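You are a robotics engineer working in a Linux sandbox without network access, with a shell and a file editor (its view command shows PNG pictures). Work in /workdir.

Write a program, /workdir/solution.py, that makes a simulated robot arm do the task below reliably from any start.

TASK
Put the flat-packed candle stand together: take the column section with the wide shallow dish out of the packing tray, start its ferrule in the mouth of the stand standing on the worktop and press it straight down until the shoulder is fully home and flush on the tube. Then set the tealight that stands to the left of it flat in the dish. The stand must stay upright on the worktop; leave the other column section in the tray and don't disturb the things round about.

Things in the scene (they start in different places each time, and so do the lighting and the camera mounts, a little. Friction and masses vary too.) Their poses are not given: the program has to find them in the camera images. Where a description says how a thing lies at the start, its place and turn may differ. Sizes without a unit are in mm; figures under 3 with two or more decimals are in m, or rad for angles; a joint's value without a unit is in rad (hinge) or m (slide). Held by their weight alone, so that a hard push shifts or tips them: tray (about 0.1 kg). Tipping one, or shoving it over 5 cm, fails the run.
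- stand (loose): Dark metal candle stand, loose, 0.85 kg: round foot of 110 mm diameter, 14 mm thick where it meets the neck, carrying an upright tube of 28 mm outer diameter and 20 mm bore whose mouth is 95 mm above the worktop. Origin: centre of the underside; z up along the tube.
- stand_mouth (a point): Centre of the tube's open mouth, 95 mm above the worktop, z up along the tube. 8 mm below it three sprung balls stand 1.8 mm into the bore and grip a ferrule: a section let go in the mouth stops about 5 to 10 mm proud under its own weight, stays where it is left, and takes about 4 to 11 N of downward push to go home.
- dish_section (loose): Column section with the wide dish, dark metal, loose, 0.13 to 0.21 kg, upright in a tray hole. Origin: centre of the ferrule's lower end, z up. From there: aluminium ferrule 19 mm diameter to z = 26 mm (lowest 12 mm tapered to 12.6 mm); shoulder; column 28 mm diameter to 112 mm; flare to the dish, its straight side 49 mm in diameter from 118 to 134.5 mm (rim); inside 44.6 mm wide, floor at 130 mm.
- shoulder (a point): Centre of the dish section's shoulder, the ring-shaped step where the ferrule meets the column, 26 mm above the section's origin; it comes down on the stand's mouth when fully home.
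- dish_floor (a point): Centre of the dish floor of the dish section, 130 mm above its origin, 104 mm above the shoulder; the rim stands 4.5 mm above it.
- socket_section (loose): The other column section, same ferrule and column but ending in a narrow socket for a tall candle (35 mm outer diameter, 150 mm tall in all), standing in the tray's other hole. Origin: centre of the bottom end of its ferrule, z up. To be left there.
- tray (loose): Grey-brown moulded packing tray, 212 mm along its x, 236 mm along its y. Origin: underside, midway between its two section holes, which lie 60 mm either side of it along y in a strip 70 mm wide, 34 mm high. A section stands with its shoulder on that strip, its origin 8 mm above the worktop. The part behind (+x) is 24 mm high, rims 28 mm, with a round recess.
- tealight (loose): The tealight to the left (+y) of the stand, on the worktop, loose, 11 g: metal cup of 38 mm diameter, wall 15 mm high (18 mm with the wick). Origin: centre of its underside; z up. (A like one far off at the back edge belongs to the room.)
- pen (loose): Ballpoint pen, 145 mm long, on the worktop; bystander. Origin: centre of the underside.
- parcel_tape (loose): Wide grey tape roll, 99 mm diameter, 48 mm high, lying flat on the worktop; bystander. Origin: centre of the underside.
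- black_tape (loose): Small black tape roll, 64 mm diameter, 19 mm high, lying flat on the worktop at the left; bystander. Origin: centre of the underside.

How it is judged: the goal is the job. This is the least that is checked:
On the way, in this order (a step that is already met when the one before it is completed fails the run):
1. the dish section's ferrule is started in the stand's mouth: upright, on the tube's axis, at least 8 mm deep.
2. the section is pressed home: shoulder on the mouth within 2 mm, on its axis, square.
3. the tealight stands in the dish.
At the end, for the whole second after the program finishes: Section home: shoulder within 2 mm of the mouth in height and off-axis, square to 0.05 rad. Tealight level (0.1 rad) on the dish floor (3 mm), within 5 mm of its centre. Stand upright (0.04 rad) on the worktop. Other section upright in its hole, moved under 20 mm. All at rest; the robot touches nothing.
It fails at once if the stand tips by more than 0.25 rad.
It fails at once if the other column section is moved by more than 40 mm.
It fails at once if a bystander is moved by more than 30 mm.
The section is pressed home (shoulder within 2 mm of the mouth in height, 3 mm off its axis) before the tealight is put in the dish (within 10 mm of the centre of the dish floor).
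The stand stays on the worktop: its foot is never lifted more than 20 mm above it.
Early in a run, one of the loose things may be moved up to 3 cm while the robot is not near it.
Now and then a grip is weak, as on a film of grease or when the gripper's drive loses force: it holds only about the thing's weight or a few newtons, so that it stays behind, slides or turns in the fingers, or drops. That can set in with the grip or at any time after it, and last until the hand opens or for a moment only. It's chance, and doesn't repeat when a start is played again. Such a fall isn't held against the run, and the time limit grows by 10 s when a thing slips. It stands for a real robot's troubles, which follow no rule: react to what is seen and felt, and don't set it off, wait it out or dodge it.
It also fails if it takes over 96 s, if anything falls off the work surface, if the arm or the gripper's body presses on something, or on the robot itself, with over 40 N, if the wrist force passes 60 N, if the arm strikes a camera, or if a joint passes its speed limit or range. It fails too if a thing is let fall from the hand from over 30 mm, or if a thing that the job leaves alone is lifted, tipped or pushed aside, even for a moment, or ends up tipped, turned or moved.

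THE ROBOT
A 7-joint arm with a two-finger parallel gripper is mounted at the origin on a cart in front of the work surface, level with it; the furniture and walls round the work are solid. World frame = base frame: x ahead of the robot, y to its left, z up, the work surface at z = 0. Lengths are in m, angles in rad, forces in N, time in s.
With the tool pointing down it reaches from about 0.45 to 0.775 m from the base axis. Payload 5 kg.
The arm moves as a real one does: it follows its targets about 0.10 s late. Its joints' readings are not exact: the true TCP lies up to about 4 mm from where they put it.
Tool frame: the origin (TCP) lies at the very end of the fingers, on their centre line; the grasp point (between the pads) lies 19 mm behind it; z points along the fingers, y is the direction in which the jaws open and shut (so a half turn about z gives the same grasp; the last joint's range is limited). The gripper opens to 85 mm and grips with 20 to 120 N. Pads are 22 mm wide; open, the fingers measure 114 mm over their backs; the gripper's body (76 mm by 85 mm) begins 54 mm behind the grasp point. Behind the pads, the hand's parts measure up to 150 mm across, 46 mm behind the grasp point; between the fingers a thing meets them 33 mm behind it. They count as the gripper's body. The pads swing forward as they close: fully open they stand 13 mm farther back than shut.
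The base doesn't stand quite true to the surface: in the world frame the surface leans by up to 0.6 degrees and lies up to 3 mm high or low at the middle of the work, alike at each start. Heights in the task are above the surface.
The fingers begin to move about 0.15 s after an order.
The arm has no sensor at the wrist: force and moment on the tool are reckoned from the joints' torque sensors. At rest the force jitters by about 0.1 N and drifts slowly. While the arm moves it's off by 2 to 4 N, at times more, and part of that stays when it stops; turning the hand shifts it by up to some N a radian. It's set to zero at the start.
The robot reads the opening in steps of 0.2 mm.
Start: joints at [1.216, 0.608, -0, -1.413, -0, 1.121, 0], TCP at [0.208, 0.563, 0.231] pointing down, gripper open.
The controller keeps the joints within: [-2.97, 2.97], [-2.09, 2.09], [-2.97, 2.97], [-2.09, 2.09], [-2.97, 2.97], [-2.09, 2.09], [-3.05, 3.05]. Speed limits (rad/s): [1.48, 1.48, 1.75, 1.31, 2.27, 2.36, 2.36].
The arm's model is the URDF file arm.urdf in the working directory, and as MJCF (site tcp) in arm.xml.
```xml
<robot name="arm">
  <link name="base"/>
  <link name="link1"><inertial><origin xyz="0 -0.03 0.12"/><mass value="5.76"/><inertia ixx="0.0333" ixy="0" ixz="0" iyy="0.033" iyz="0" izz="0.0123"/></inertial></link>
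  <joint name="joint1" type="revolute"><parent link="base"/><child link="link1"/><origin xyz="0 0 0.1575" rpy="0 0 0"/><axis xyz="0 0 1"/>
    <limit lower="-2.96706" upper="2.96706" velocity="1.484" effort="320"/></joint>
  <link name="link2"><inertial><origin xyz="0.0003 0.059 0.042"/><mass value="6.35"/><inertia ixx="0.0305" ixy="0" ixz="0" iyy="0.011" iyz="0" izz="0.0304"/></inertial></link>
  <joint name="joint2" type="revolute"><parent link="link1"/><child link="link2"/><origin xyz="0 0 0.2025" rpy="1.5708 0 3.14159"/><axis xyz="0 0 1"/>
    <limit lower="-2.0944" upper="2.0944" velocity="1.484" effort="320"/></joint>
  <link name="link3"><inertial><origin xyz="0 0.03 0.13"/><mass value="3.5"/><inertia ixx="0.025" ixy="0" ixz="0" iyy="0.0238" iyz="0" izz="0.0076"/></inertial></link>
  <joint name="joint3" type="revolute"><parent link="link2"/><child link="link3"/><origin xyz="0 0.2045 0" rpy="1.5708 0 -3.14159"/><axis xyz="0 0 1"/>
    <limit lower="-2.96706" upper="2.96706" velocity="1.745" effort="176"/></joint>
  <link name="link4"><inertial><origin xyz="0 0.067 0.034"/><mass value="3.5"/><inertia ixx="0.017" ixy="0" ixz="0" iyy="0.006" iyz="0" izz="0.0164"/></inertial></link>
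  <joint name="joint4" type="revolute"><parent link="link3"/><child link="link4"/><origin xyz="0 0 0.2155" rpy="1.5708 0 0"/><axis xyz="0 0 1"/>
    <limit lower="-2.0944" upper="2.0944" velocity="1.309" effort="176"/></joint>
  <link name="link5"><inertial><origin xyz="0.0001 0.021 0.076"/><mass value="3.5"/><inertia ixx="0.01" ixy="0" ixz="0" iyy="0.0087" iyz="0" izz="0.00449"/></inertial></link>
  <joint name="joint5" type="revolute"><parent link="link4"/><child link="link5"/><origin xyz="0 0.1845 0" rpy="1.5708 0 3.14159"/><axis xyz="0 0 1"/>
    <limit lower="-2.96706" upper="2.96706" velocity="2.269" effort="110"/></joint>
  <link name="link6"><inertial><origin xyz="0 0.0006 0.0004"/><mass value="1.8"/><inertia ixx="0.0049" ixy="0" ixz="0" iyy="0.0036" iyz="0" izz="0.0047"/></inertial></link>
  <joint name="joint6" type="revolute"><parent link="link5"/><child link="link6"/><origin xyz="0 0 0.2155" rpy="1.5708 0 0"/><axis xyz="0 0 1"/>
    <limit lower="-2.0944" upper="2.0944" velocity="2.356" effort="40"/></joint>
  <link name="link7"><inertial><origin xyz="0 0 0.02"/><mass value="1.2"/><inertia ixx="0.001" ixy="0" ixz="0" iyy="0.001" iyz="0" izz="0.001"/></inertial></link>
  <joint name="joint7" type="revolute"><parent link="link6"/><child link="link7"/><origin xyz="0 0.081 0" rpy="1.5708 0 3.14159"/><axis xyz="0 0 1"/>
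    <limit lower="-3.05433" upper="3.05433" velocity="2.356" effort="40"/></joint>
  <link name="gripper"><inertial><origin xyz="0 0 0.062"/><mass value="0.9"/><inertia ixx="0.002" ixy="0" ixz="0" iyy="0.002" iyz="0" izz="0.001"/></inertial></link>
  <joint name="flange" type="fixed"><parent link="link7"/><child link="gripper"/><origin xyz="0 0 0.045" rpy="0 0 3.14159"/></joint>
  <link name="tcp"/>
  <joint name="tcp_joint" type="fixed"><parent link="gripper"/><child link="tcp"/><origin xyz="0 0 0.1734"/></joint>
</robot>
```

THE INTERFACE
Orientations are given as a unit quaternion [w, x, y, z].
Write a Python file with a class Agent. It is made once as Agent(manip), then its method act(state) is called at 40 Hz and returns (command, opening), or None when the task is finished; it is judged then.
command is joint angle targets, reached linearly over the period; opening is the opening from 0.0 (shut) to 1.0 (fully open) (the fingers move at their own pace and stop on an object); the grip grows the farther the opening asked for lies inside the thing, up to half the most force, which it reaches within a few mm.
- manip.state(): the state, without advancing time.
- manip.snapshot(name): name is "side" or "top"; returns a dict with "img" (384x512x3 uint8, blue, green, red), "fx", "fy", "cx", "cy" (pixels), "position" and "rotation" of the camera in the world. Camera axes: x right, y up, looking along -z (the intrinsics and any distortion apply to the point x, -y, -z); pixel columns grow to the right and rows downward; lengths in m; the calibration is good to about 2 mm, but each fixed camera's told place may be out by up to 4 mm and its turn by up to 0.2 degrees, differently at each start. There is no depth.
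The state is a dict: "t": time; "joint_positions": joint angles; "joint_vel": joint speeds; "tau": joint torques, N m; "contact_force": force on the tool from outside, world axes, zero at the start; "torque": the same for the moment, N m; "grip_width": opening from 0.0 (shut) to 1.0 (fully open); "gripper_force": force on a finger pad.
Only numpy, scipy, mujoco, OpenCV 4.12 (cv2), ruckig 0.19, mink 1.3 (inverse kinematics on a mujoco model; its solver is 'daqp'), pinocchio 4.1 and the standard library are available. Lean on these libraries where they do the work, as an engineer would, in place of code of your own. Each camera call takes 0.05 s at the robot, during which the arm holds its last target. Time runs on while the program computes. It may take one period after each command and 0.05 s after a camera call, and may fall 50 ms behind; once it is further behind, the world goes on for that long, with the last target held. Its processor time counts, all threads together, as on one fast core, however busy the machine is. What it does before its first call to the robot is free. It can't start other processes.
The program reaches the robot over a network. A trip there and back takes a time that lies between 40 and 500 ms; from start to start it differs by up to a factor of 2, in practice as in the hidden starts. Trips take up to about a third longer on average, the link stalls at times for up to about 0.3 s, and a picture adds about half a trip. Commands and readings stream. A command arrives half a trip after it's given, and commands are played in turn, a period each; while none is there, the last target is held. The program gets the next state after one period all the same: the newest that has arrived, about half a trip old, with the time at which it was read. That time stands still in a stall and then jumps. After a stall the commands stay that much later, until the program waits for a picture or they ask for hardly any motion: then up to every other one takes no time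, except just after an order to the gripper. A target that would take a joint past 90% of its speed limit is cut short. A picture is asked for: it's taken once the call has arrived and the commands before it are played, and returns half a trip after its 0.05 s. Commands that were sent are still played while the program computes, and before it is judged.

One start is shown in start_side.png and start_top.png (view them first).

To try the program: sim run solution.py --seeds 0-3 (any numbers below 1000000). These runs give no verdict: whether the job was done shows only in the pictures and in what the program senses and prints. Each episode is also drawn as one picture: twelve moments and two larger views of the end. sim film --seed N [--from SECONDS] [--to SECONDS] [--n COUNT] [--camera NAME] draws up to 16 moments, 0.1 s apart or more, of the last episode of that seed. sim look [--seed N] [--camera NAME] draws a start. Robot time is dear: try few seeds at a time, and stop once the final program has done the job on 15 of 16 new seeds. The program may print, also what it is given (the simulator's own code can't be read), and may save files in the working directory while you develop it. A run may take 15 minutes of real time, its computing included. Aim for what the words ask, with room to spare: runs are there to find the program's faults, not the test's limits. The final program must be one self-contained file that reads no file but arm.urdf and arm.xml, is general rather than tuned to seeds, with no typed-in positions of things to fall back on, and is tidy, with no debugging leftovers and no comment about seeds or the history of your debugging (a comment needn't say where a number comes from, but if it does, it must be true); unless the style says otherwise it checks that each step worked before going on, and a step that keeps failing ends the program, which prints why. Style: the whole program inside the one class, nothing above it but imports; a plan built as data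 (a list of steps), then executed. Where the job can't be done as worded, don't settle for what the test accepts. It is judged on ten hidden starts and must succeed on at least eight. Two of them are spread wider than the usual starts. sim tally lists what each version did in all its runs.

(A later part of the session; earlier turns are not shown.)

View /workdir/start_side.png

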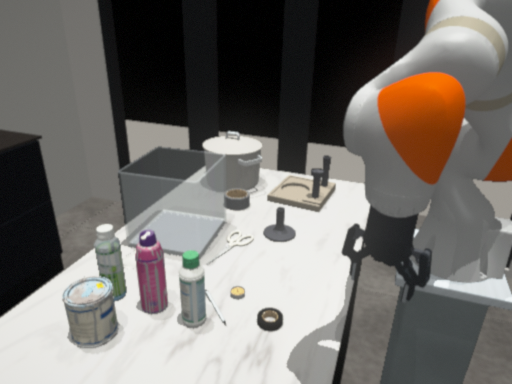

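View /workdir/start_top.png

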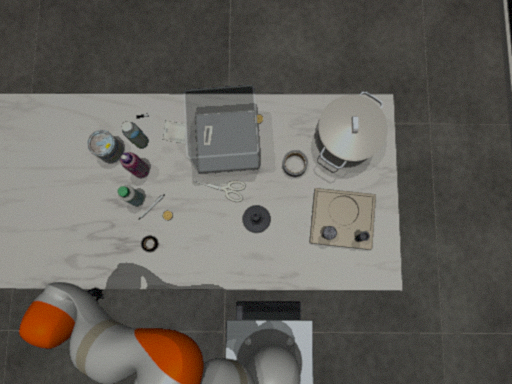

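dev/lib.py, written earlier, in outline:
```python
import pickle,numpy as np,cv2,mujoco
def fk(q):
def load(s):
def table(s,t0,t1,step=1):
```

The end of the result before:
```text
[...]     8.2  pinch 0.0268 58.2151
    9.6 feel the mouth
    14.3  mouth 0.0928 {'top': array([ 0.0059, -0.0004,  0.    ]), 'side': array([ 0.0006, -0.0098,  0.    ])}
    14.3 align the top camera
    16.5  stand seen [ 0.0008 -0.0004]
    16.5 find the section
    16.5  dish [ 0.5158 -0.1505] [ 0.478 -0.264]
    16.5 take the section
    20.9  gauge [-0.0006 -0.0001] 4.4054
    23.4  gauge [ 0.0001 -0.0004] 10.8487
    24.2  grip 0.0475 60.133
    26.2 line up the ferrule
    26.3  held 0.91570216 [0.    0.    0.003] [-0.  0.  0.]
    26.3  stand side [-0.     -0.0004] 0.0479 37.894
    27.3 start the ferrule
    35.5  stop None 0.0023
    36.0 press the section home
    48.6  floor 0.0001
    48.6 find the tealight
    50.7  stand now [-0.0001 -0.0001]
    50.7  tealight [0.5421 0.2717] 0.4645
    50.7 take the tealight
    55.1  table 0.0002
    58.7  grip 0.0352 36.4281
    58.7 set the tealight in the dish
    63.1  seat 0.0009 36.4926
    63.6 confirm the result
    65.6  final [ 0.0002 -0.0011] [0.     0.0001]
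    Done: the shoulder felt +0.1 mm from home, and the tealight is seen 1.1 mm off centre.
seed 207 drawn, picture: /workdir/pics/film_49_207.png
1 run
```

```bash
cd /workdir && python -c "
import sys; sys.path.insert(0,'dev')
from lib import *
table(207,24,49,12)"
```

View /workdir/pics/film_49_207.png

```text
--  grip
24.28 z 110.01 cmd 111.49 F [-0.9 -2.7  5.5] M [-48.  10.  14.] w 47.5/41 gf 61.4
24.58 z 112.29 cmd 159.78 F [-1.3 -1.8 -5.1] M [-30.  -1.  20.] w 47.9/41 gf 38.0
24.88 z 159.02 cmd 218.54 F [-2.1 -1.7 -3.6] M [-30.   6.  22.] w 47.9/41 gf 37.9
25.18 z 216.97 cmd 231.82 F [-1.4 -1.2 -1.8] M [-24.  -0.  16.] w 47.9/41 gf 37.9
25.48 z 231.71 cmd 231.82 F [-0.8 -3.2 -2.7] M [-36.  -1.  18.] w 47.9/41 gf 37.9
25.78 z 231.78 cmd 231.82 F [-1.2 -4.3 -2.5] M [-51.   4.  33.] w 47.9/41 gf 37.9
26.08 z 231.81 cmd 231.82 F [-1.5 -1.7 -3. ] M [-30.   2.  22.] w 47.9/41 gf 37.9
-- line up the ferrule
--  held
--  stand side
26.88 z 231.78 cmd 231.82 F [-0.9 -3.1 -2. ] M [-38.   4.  27.] w 47.9/41 gf 37.9
27.18 z 231.75 cmd 231.82 F [ 1.3 -1.9 -1.4] M [-24.  -8.  20.] w 47.9/41 gf 37.9
-- start the ferrule
27.48 z 231.84 cmd 223.96 F [-2.3 -2.3 -2.3] M [-28.  11.  19.] w 47.9/41 gf 37.9
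27.77 z 223.48 cmd 206.82 F [-1.5 -1.1 -0.8] M [-14.  12.  15.] w 47.9/41 gf 37.9
28.07 z 206.95 cmd 205.82 F [-0.4 -2.1 -1.1] M [-22.   8.  18.] w 47.9/41 gf 37.9
28.38 z 205.71 cmd 199.82 F [-0.9 -2.3 -1.2] M [-26.  10.  22.] w 47.9/41 gf 37.9
28.68 z 199.86 cmd 197.78 F [-2.3 -2.7 -1.2] M [-30.  25.  30.] w 47.9/41 gf 37.9
28.98 z 197.75 cmd 196.71 F [-2.8 -2.  -1. ] M [-22.  31.  26.] w 47.9/41 gf 37.9
29.27 z 196.65 cmd 195.61 F [-2.6 -1.4 -1.4] M [-16.  28.  22.] w 47.9/41 gf 37.9
29.57 z 195.56 cmd 194.52 F [-2.7 -0.7 -0.4] M [-4. 35. 17.] w 47.9/41 gf 37.9
29.88 z 194.49 cmd 193.45 F [-2.5 -0.7 -1.3] M [-8. 27. 16.] w 47.9/41 gf 37.9
30.18 z 193.42 cmd 192.38 F [-2.9 -0.3 -1.1] M [-2. 32. 15.] w 47.9/41 gf 37.9
30.48 z 192.36 cmd 188.86 F [-1.9 -0.5 -1.3] M [-5. 19. 12.] w 47.9/41 gf 37.9
30.77 z 188.89 cmd 182.91 F [-1.7 -0.8 -1.1] M [-6. 18. 14.] w 47.9/41 gf 37.9
31.07 z 182.98 cmd 176.98 F [-2.  -0.3  1.6] M [13. 33. 16.] w 47.9/41 gf 37.8
31.38 z 177.42 cmd 176.38 F [-1.6 -1.1  4.8] M [-5. 27. 15.] w 47.9/41 gf 38.0
31.68 z 176.48 cmd 175.44 F [-1.8 -0.7  4.6] M [-5. 25. 14.] w 47.9/41 gf 37.9
31.98 z 175.81 cmd 174.77 F [-1.6 -1.4  4.9] M [-11.  24.  17.] w 47.9/41 gf 37.9
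32.27 z 174.84 cmd 173.80 F [-2.2 -1.5  4.3] M [-14.  26.  20.] w 47.9/41 gf 37.9
32.58 z 173.89 cmd 172.86 F [-2.4 -1.7  4.6] M [-14.  33.  24.] w 47.9/41 gf 37.9
32.88 z 172.96 cmd 171.92 F [-2.1 -2.   4.8] M [-18.  30.  25.] w 47.9/41 gf 37.9
33.17 z 172.02 cmd 170.99 F [-2.2 -2.2  5. ] M [-18.  33.  27.] w 47.9/41 gf 37.9
33.48 z 171.09 cmd 170.05 F [-2.2 -1.4  4.3] M [-12.  30.  21.] w 47.9/41 gf 37.2
33.77 z 170.15 cmd 169.11 F [-2.1 -1.7  4.3] M [-13.  31.  22.] w 47.9/41 gf 34.8
34.08 z 169.20 cmd 168.17 F [-2.1 -2.1  4.7] M [-15.  36.  25.] w 47.9/41 gf 32.2
34.38 z 168.27 cmd 167.24 F [-1.6 -1.9  5.2] M [-14.  29.  21.] w 47.9/41 gf 37.9
34.67 z 167.21 cmd 166.17 F [-1.5 -2.5 -0.9] M [-28.  20.  25.] w 47.3/41 gf 62.1
34.98 z 166.37 cmd 165.33 F [-1.8 -2.2  8.7] M [-19.  38.  25.] w 47.3/41 gf 62.1
35.27 z 165.54 cmd 164.51 F [-2.1 -2.2 10. ] M [-21.  41.  26.] w 47.3/41 gf 62.1
--  stop
35.58 z 164.74 cmd 165.10 F [-1.7 -2.1 11.6] M [-20.  34.  22.] w 47.3/64 gf 64.4
35.88 z 164.80 cmd 165.10 F [-1.7 -2.1 -4.9] M [-25.  18.  24.] w 47.1/64 gf 66.7
-- press the section home
36.17 z 165.10 cmd 174.11 F [-1.9 -2.2  0. ] M [-25.  21.  24.] w 63.9/64 gf 0.0
36.48 z 174.78 cmd 223.93 F [-2.3 -1.3 -4.3] M [-25.   2.  16.] w 63.9/64 gf 0.0
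36.77 z 222.87 cmd 242.82 F [-0.5 -1.3 -2.4] M [-14. -21.  12.] w 63.9/80 gf 0.0
37.08 z 242.65 cmd 242.82 F [ 0.5 -1.3 -2.2] M [-10. -26.  13.] w 63.9/80 gf 0.0
37.38 z 242.82 cmd 234.61 F [ 0.3 -1.6 -2.3] M [-12. -24.  15.] w 79.9/80 gf 0.0
37.67 z 233.65 cmd 187.50 F [ 0.4 -1.3  2.6] M [-17.   1.  12.] w 79.9/80 gf 0.0
37.98 z 189.12 cmd 184.82 F [-0.6 -1.4 -1.5] M [-17.   9.  12.] w 79.9/78 gf 0.0
38.27 z 184.83 cmd 184.82 F [-0.3 -1.7  0.7] M [-20.  10.  14.] w 79.9/56 gf 0.0
38.58 z 184.83 cmd 184.82 F [ 0.6 -1.9  0.6] M [-24.  -4.  12.] w 60.3/44 gf 0.2
38.88 z 184.87 cmd 184.82 F [-0.6 -1.3  2.2] M [-13.  10.  11.] w 47.3/44 gf 61.2
39.17 z 184.87 cmd 184.82 F [-0.7 -1.3  2.1] M [-13.   9.  12.] w 47.3/75 gf 61.2
39.48 z 184.82 cmd 184.82 F [-0.5 -1.4  0.6] M [-17.  12.  10.] w 74.9/75 gf 0.0
39.77 z 184.83 cmd 184.82 F [-1.1 -1.9  0.2] M [-22.  13.  14.] w 74.9/75 gf 0.0
40.08 z 184.82 cmd 184.82 F [-1.3 -1.4  0.3] M [-15.  17.  12.] w 74.9/75 gf 0.0
40.38 z 184.82 cmd 184.82 F [-2.8 -2.5  0.3] M [-28.  32.  31.] w 74.9/75 gf 0.0
40.67 z 184.82 cmd 184.82 F [-3.5 -1.9 -0. ] M [-21.  38.  33.] w 74.9/75 gf 0.0
40.98 z 184.82 cmd 184.82 F [-3.1 -1.5 -0.1] M [-18.  34.  30.] w 74.9/62 gf 0.0
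41.27 z 184.82 cmd 184.82 F [-3.2 -1.2 -0. ] M [-12.  36.  29.] w 66.5/44 gf 0.0
41.57 z 184.94 cmd 184.82 F [-2.7 -0.9  1.8] M [ 0. 25. 28.] w 47.3/44 gf 61.2
41.87 z 184.88 cmd 183.84 F [-2.7 -1.   1.7] M [ 2. 22. 31.] w 47.3/44 gf 61.2
42.17 z 184.00 cmd 182.97 F [-3.1 -1.7  8.4] M [-11.  33.  30.] w 47.3/44 gf 61.8
42.47 z 183.17 cmd 182.13 F [-2.7 -1.7  8.9] M [-9. 30. 27.] w 47.3/44 gf 61.8
42.77 z 182.28 cmd 181.25 F [-3.  -2.   6.4] M [-18.  33.  30.] w 47.3/44 gf 61.7
43.08 z 181.42 cmd 180.38 F [-3.9 -1.7  6.9] M [-17.  45.  36.] w 47.3/44 gf 61.7
43.38 z 180.57 cmd 179.53 F [-3.4 -1.3  7.8] M [-10.  41.  31.] w 47.3/44 gf 61.7
43.67 z 179.72 cmd 178.68 F [-3.2 -0.4  8. ] M [ 1. 39. 28.] w 47.3/44 gf 61.7
43.98 z 178.88 cmd 177.84 F [-3.2 -1.   7.5] M [-6. 38. 29.] w 47.3/44 gf 61.7
44.27 z 178.03 cmd 176.99 F [-3.8 -1.2  7.7] M [-10.  44.  35.] w 47.3/44 gf 61.7
44.58 z 177.17 cmd 176.14 F [-4.1 -1.   7.7] M [-6. 47. 35.] w 47.3/44 gf 61.7
44.88 z 176.44 cmd 175.40 F [-3.  -1.8 15.1] M [-31.  41.  28.] w 47.3/44 gf 62.4
45.17 z 176.38 cmd 176.67 F [-3.3 -3.3 15.5] M [-67.  56.  31.] w 47.3/64 gf 62.3
45.48 z 176.67 cmd 179.89 F [-3.7 -1.  -0.2] M [-14.  39.  33.] w 63.9/64 gf 0.0
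45.77 z 180.16 cmd 202.82 F [-3.2 -1.7 -3.7] M [-36.  31.  31.] w 63.9/64 gf 0.0
46.08 z 202.28 cmd 202.82 F [-2.5 -1.4 -2.2] M [-37.  23.  25.] w 63.9/0 gf 0.0
46.38 z 202.82 cmd 202.82 F [-2.8 -1.3 -2.6] M [-36.  24.  25.] w 33.5/0 gf 0.0
46.67 z 202.82 cmd 201.78 F [-2.7 -1.3 -2.5] M [-36.  25.  26.] w 0.0/0 gf 0.0
46.98 z 201.97 cmd 200.93 F [-2.5 -1.4 -1.7] M [-27.  25.  23.] w 0.0/0 gf 0.0
47.27 z 201.01 cmd 199.98 F [-3.  -0.6 -1.3] M [-16.  31.  27.] w 0.0/0 gf 0.0
47.58 z 200.03 cmd 198.99 F [-3.1 -1.2 -0.6] M [-17.  34.  28.] w 0.0/0 gf 0.0
47.88 z 199.03 cmd 197.99 F [-3.8 -1.4 -0.5] M [-19.  41.  35.] w 0.0/0 gf 0.0
48.17 z 198.06 cmd 197.02 F [-3.8 -1.8  2.7] M [-27.  37.  36.] w 0.0/0 gf 1.7
48.48 z 197.25 cmd 196.21 F [-3.2 -1.5  6.9] M [-24.  27.  32.] w 0.0/0 gf 3.7
--  floor
-- find the tealight
48.77 z 196.78 cmd 205.31 F [-2.  -2.2 22.1] M [-47.   2.  32.] w 0.0/0 gf 11.2
```

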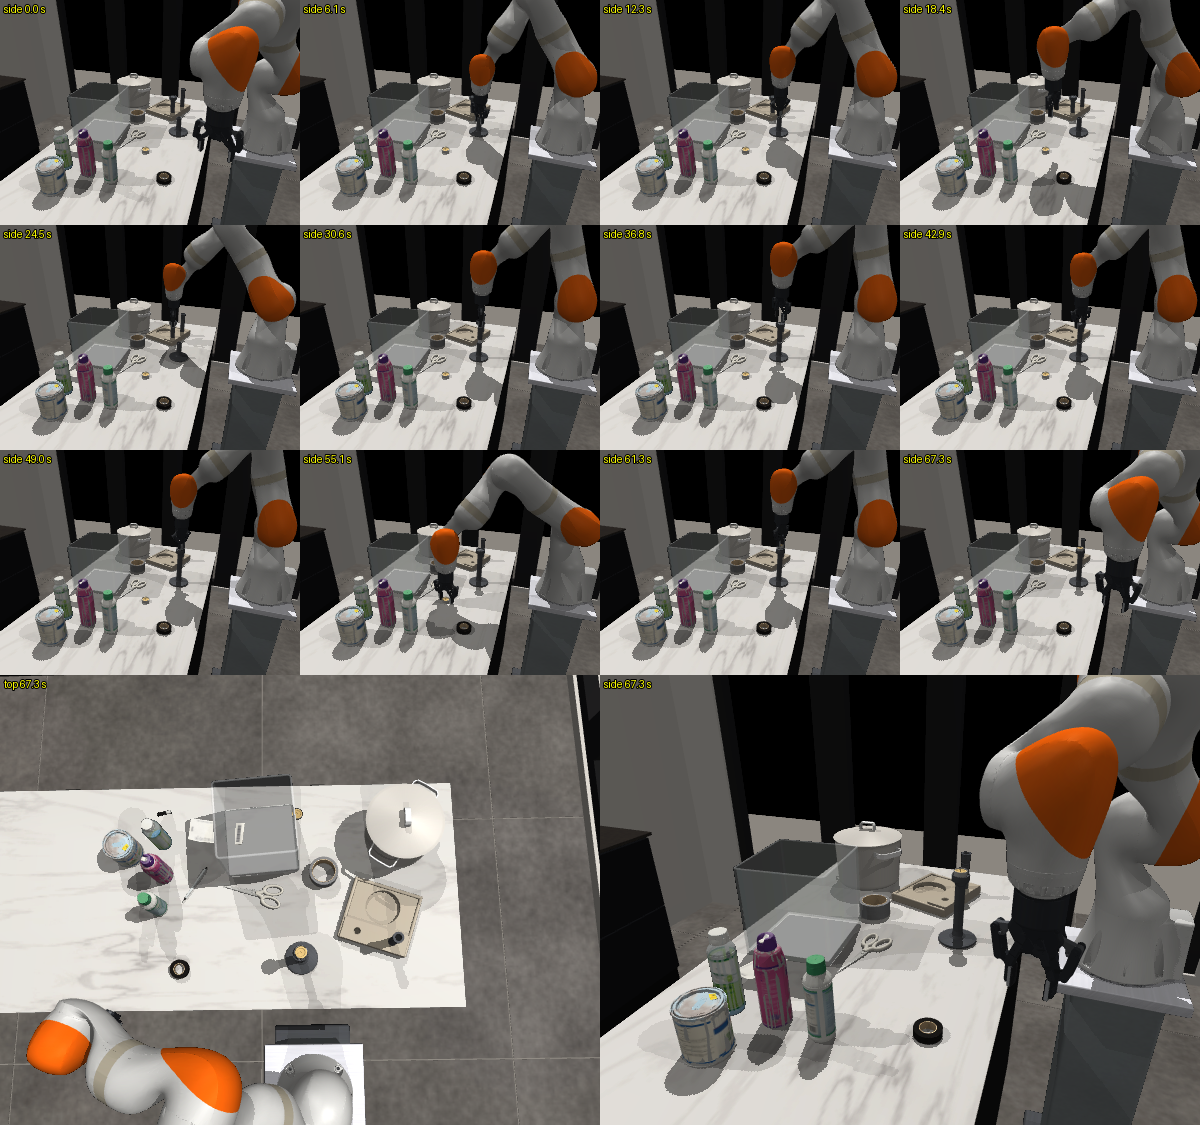

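```bash
cd /workdir && md5sum solution.py && sim run solution.py --seeds 300-305; sim tally | tail -1
```

```text
6b8a2c2178c556a7cf3601ce5567ef99  solution.py
seed 300: ran (64.42 s, 0.5 s of it while the program computed)
  peaks (forces smoothed over 0.04 s; joint_speed as a share of its limit): {'wrist_N': 34.45, 'joint_speed': 0.75}
  printed:
    Done: the shoulder felt -0.0 mm from home, and the tealight is seen 0.6 mm off centre.
seed 301: ran (56.51 s, 0.62 s of it while the program computed)
  peaks (forces smoothed over 0.04 s; joint_speed as a share of its limit): {'wrist_N': 32.99, 'joint_speed': 0.75}
  printed:
    Done: the shoulder felt +0.0 mm from home, and the tealight is seen 1.9 mm off centre.
seed 302: ran (55.45 s, 0.62 s of it while the program computed)
  peaks (forces smoothed over 0.04 s; joint_speed as a share of its limit): {'wrist_N': 38.51, 'joint_speed': 0.75}
  printed:
    Done: the shoulder felt -0.1 mm from home, and the tealight is seen 1.7 mm off centre.
seed 303: ran (59.93 s, 0.74 s of it while the program computed)
  peaks (forces smoothed over 0.04 s; joint_speed as a share of its limit): {'wrist_N': 33.94, 'joint_speed': 0.75}
  printed:
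    Done: the shoulder felt +0.1 mm from home, and the tealight is seen 0.5 mm off centre.
seed 304: ran (56.34 s, 0.44 s of it while the program computed)
  peaks (forces smoothed over 0.04 s; joint_speed as a share of its limit): {'wrist_N': 29.23, 'joint_speed': 0.75}
  printed:
    Done: the shoulder felt +0.3 mm from home, and the tealight is seen 0.9 mm off centre.
seed 305: ran (58.93 s, 0.26 s of it while the program computed)
  peaks (forces smoothed over 0.04 s; joint_speed as a share of its limit): {'wrist_N': 32.91, 'joint_speed': 0.75}
  printed:
    Done: the shoulder felt +0.3 mm from home, and the tealight is seen 0.7 mm off centre.
seed 300 drawn, picture: /workdir/pics/film_55_300.png
seed 301 drawn, picture: /workdir/pics/film_55_301.png
seed 302 drawn, picture: /workdir/pics/film_55_302.png
seed 303 drawn, picture: /workdir/pics/film_55_303.png
seed 304 drawn, picture: /workdir/pics/film_55_304.png
seed 305 drawn, picture: /workdir/pics/film_55_305.png
6 run
version 18, solution.py as it stands: 6 runs, on seeds 300-305; peak wrist force 38 N, highest fall 0 mm, largest shift of a thing to be left alone 0 mm
```

```bash
cd /workdir && cat > dev/ends.py <<'E'
import sys,glob,cv2,numpy as np
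ims=[]
for s in sys.argv[1:]:
    f=sorted(glob.glob(f'pics/film_*_{s}.png'),key=lambda p:int(p.split('_')[1]))[-1]; im=cv2.imread(f)
    t=np.hstack([im[770:1020,130:470],im[810:1060,800:1050]]); t=cv2.resize(t,None,fx=1.5,fy=1.5,interpolation=cv2.INTER_CUBIC); cv2.putText(t,s,(4,24),0,.9,(0,0,255),2); ims.append(t)
ims+=[ims[0]*0]*(len(ims)%2)
cv2.imwrite('dev/v.png',np.vstack([np.hstack(ims[i:i+2]) for i in range(0,len(ims),2)]))
E
python dev/ends.py 300 301 302 303 304 305
```

View /workdir/dev/v.png

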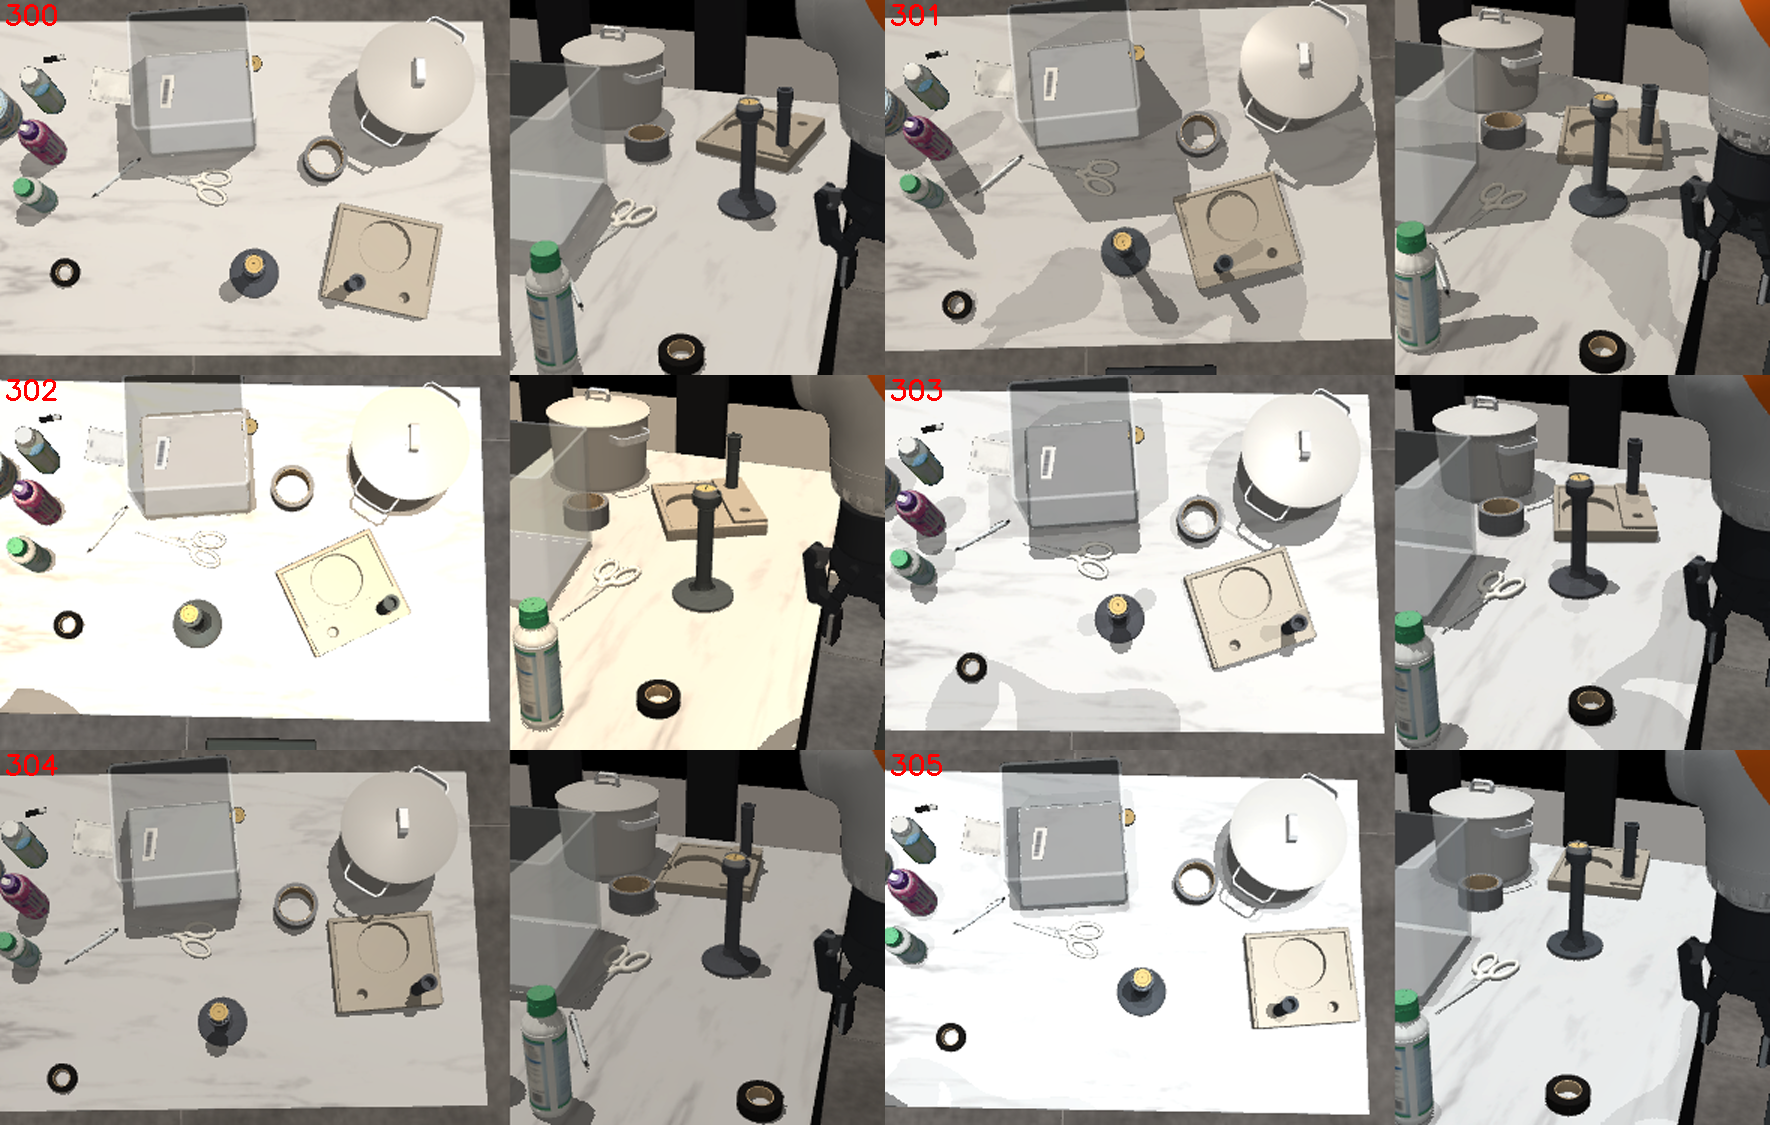

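```bash
cd /workdir && sim run solution.py --seeds 306-310; sim tally | tail -1; python dev/ends.py 306 307 308 309 310
```

View /workdir/dev/v.png

```text
seed 306: ran (54.49 s, 0.4 s of it while the program computed)
  peaks (forces smoothed over 0.04 s; joint_speed as a share of its limit): {'wrist_N': 32.16, 'joint_speed': 0.75}
  printed:
    Done: the shoulder felt +0.1 mm from home, and the tealight is seen 1.0 mm off centre.
seed 307: ran (60.72 s, 0.39 s of it while the program computed)
  peaks (forces smoothed over 0.04 s; joint_speed as a share of its limit): {'wrist_N': 32.26, 'joint_speed': 0.75}
  printed:
    Done: the shoulder felt +0.1 mm from home, and the tealight is seen 2.3 mm off centre.
seed 308: ran (58.9 s, 0.62 s of it while the program computed)
  peaks (forces smoothed over 0.04 s; joint_speed as a share of its limit): {'wrist_N': 27.95, 'joint_speed': 0.75}
  printed:
    Done: the shoulder felt +0.4 mm from home, and the tealight is seen 1.3 mm off centre.
seed 309: ran (56.24 s, 0.44 s of it while the program computed)
  peaks (forces smoothed over 0.04 s; joint_speed as a share of its limit): {'wrist_N': 28.84, 'joint_speed': 0.75}
  printed:
    Done: the shoulder felt +0.1 mm from home, and the tealight is seen 0.3 mm off centre.
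seed 310: ran (58.93 s, 0.25 s of it while the program computed)
  peaks (forces smoothed over 0.04 s; joint_speed as a share of its limit): {'wrist_N': 32.72, 'joint_speed': 0.75}
  printed:
    Done: the shoulder felt +0.2 mm from home, and the tealight is seen 1.7 mm off centre.
seed 306 drawn, picture: /workdir/pics/film_60_306.png
seed 307 drawn, picture: /workdir/pics/film_60_307.png
seed 308 drawn, picture: /workdir/pics/film_60_308.png
seed 309 drawn, picture: /workdir/pics/film_60_309.png
seed 310 drawn, picture: /workdir/pics/film_60_310.png
5 run
version 18, solution.py as it stands: 11 runs, on seeds 300-310; peak wrist force 38 N, highest fall 0 mm, largest shift of a thing to be left alone 0 mm
```

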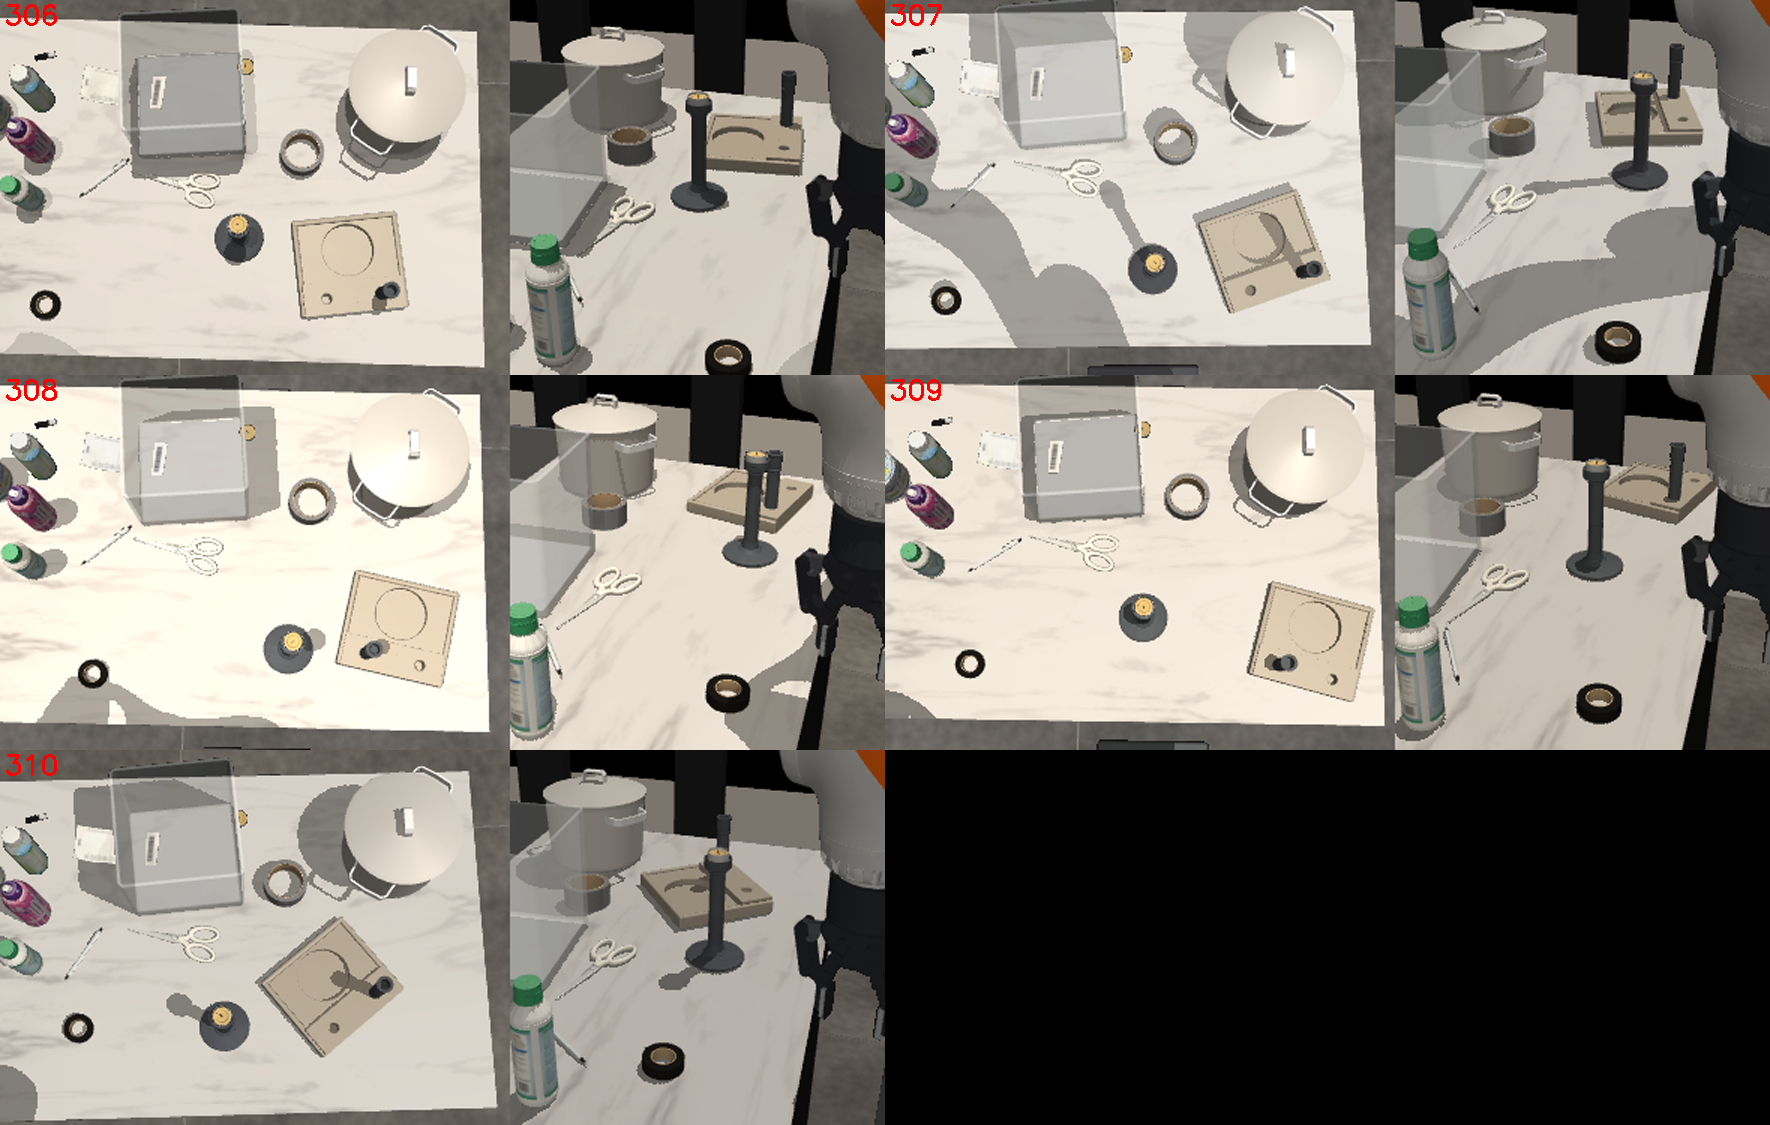

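```bash
cd /workdir && sim run solution.py --seeds 311-315; sim tally | tail -5; python dev/ends.py 311 312 313 314 315
```

View /workdir/dev/v.png

```text
seed 311: ran (55.47 s, 0.31 s of it while the program computed)
  peaks (forces smoothed over 0.04 s; joint_speed as a share of its limit): {'wrist_N': 29.58, 'joint_speed': 0.75}
  printed:
    Done: the shoulder felt +0.1 mm from home, and the tealight is seen 1.3 mm off centre.
seed 312: ran (59.46 s, 0.28 s of it while the program computed)
  peaks (forces smoothed over 0.04 s; joint_speed as a share of its limit): {'wrist_N': 32.97, 'joint_speed': 0.75}
  printed:
    Done: the shoulder felt -0.2 mm from home, and the tealight is seen 2.0 mm off centre.
seed 313: ran (57.93 s, 0.34 s of it while the program computed)
  peaks (forces smoothed over 0.04 s; joint_speed as a share of its limit): {'wrist_N': 32.63, 'joint_speed': 0.75}
  printed:
    Done: the shoulder felt -0.0 mm from home, and the tealight is seen 1.2 mm off centre.
seed 314: ran (55.56 s, 0.28 s of it while the program computed)
  peaks (forces smoothed over 0.04 s; joint_speed as a share of its limit): {'wrist_N': 32.95, 'joint_speed': 0.75}
  printed:
    Done: the shoulder felt -0.0 mm from home, and the tealight is seen 2.7 mm off centre.
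seed 315: ran (50.33 s, 0.39 s of it while the program computed)
  peaks (forces smoothed over 0.04 s; joint_speed as a share of its limit): {'wrist_N': 19.0, 'joint_speed': 0.75}
  printed:
    Could not start the ferrule: it landed on the rim. Next: start the ferrule.
    Could not press the section home: it is not in the stand. Next: find the section.
    Could not find the section: it is not standing in the tray. Next: press the section home.
    Could not press the section home: it is not in the stand. Next: find the section.
    Giving up: could not find the section: it is not standing in the tray.
seed 311 drawn, picture: /workdir/pics/film_65_311.png
seed 312 drawn, picture: /workdir/pics/film_65_312.png
seed 313 drawn, picture: /workdir/pics/film_65_313.png
seed 314 drawn, picture: /workdir/pics/film_65_314.png
seed 315 drawn, picture: /workdir/pics/film_65_315.png
5 run
version 14, dev/logged.py: 4 runs, on seeds 109-112; peak wrist force 31 N, highest fall 0 mm, largest shift of a thing to be left alone 0 mm
version 15, solution.py: 10 runs, on seeds 200-209; peak wrist force 33 N, highest fall 0 mm, largest shift of a thing to be left alone 0 mm
version 16, dev/logged.py: 1 runs, on seeds 207; peak wrist force 28 N, highest fall 0 mm, largest shift of a thing to be left alone 0 mm
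version 17, dev/logged.py: 1 runs, on seeds 207; peak wrist force 31 N, highest fall 0 mm, largest shift of a thing to be left alone 0 mm
version 18, solution.py as it stands: 16 runs, on seeds 300-315; peak wrist force 38 N, highest fall 56 mm, largest shift of a thing to be left alone 0 mm
```

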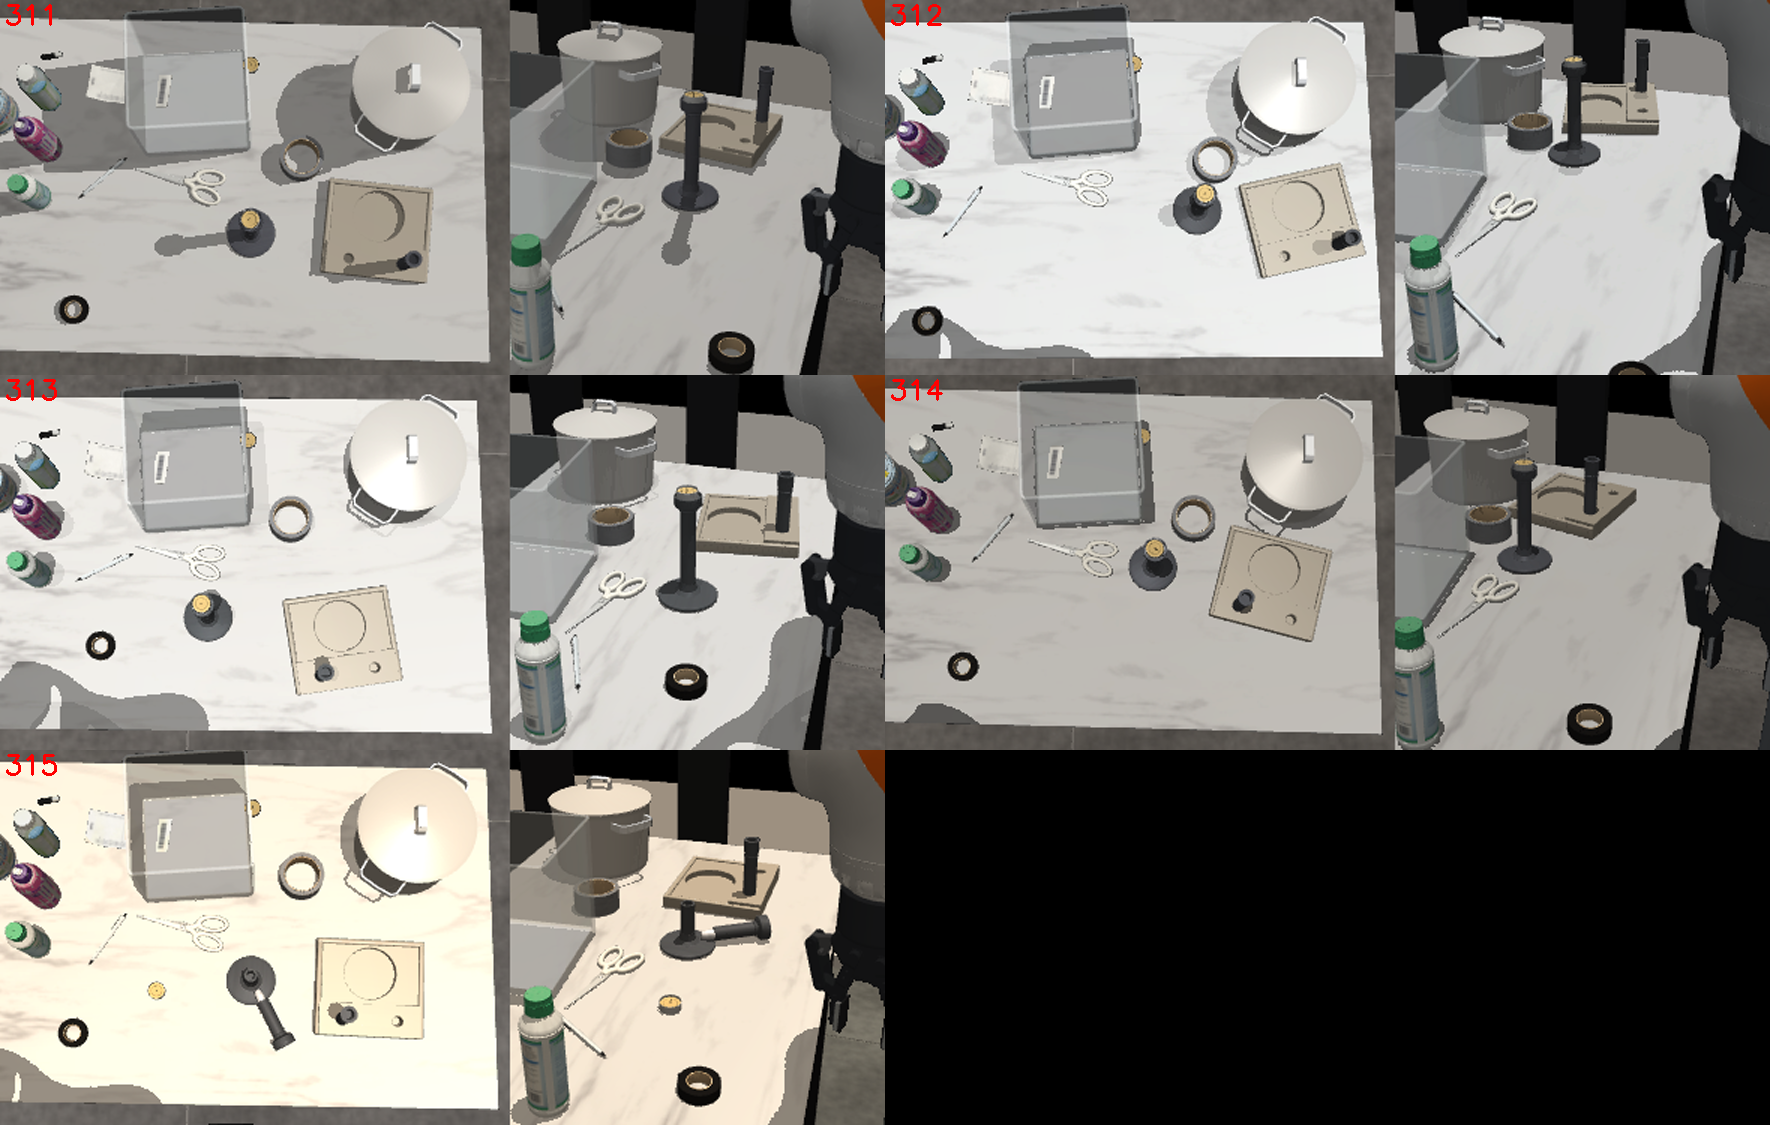

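```bash
cd /workdir && sim film --seed 315 --from 22 --to 39 --n 16 --camera side; sim film --help 2>&1 | head -20
```

```text
picture: /workdir/pics/part_3_315.png
usage: sim film [-h] [--seed SEED] [--from START] [--to STOP] [--n N]
                [--camera CAMERA]

options:
  -h, --help       show this help message and exit
  --seed SEED
  --from START
  --to STOP
  --n N
  --camera CAMERA
```

View /workdir/pics/part_3_315.png

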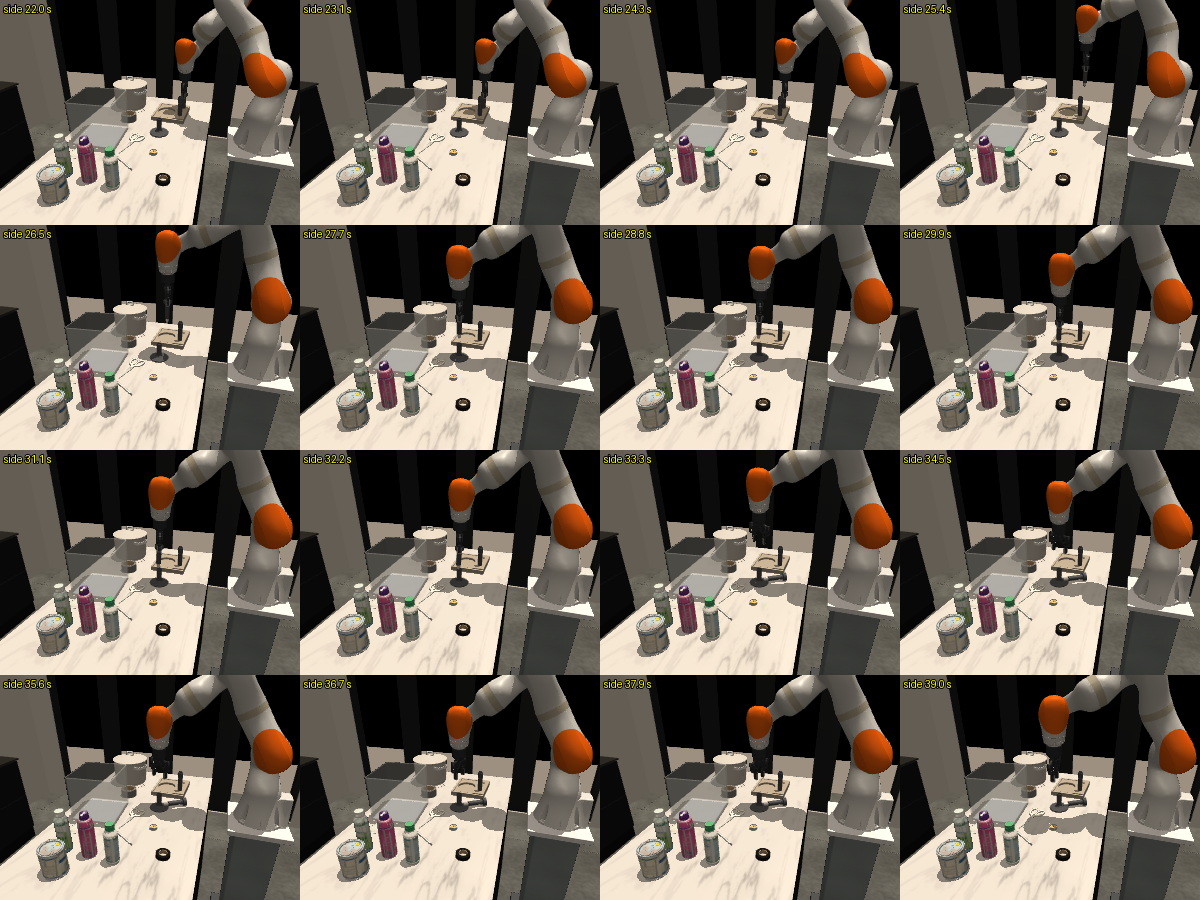

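```bash
cd /workdir && sim film --seed 315 --from 26.8 --to 33.0 --n 16 --camera side && python - <<'E'
import cv2,glob,numpy as np
f=sorted(glob.glob('pics/part_*_315.png'))[-1]; im=cv2.imread(f); print(f,im.shape)
T=[cv2.resize(im[r*225+45:r*225+145,c*300+138:c*300+188],None,fx=4.5,fy=4.5,interpolation=cv2.INTER_CUBIC) for r in range(4) for c in range(4)]
for i,t in enumerate(T): cv2.putText(t,f'{26.8+i*6.2/15:.1f}',(2,20),0,.7,(0,255,255),2)
o=np.vstack([np.hstack(T[:8]),np.hstack(T[8:])]); cv2.imwrite('dev/v.png',(255*(o/255)**.7).astype(np.uint8))
E
```

View /workdir/dev/v.png

```text
picture: /workdir/pics/part_4_315.png
pics/part_4_315.png (900, 1200, 3)
```

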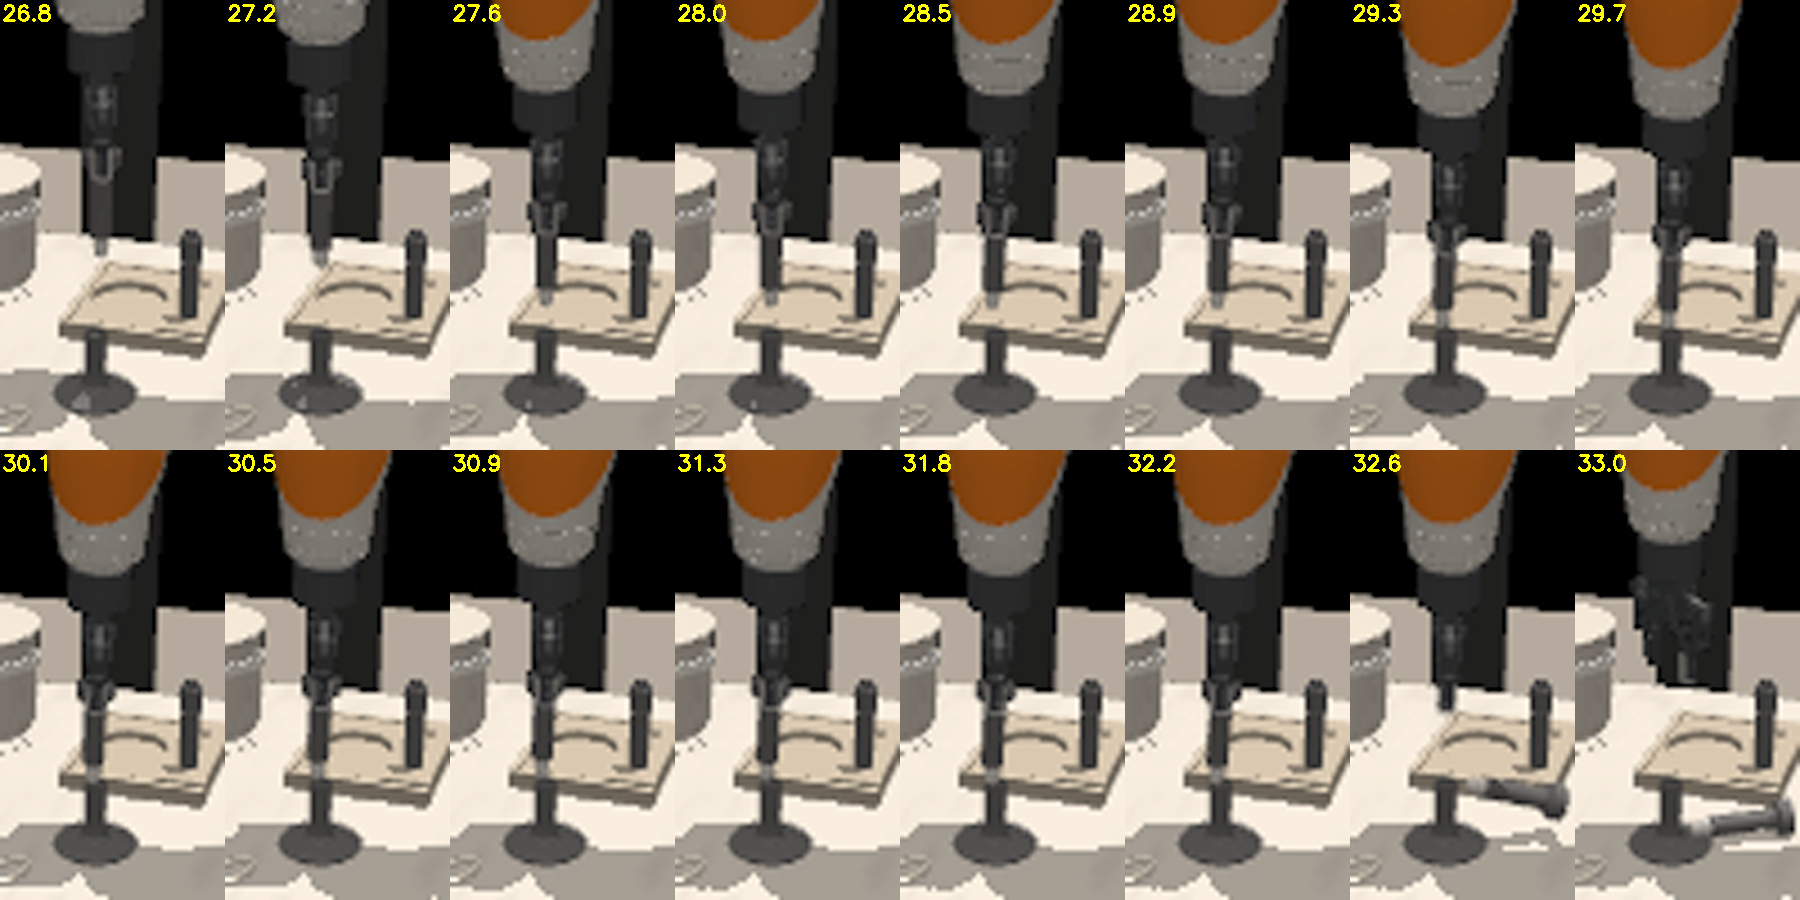

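```bash
cd /workdir && md5sum solution.py && wc -l solution.py && grep -niE "seed|debug|mark\(|open\(|pickle" solution.py; grep -nE "^[a-zA-Z]" solution.py; sim tally | tail -1
```

```text
6b8a2c2178c556a7cf3601ce5567ef99  solution.py
717 solution.py
1:import cv2
2:import mink
3:import mujoco
4:import numpy as np
5:from ruckig import InputParameter, Ruckig, Trajectory
6:from scipy.optimize import least_squares
7:from scipy.spatial.transform import Rotation
10:class Agent:
version 18, solution.py as it stands: 16 runs, on seeds 300-315; peak wrist force 38 N, highest fall 56 mm, largest shift of a thing to be left alone 0 mm
```

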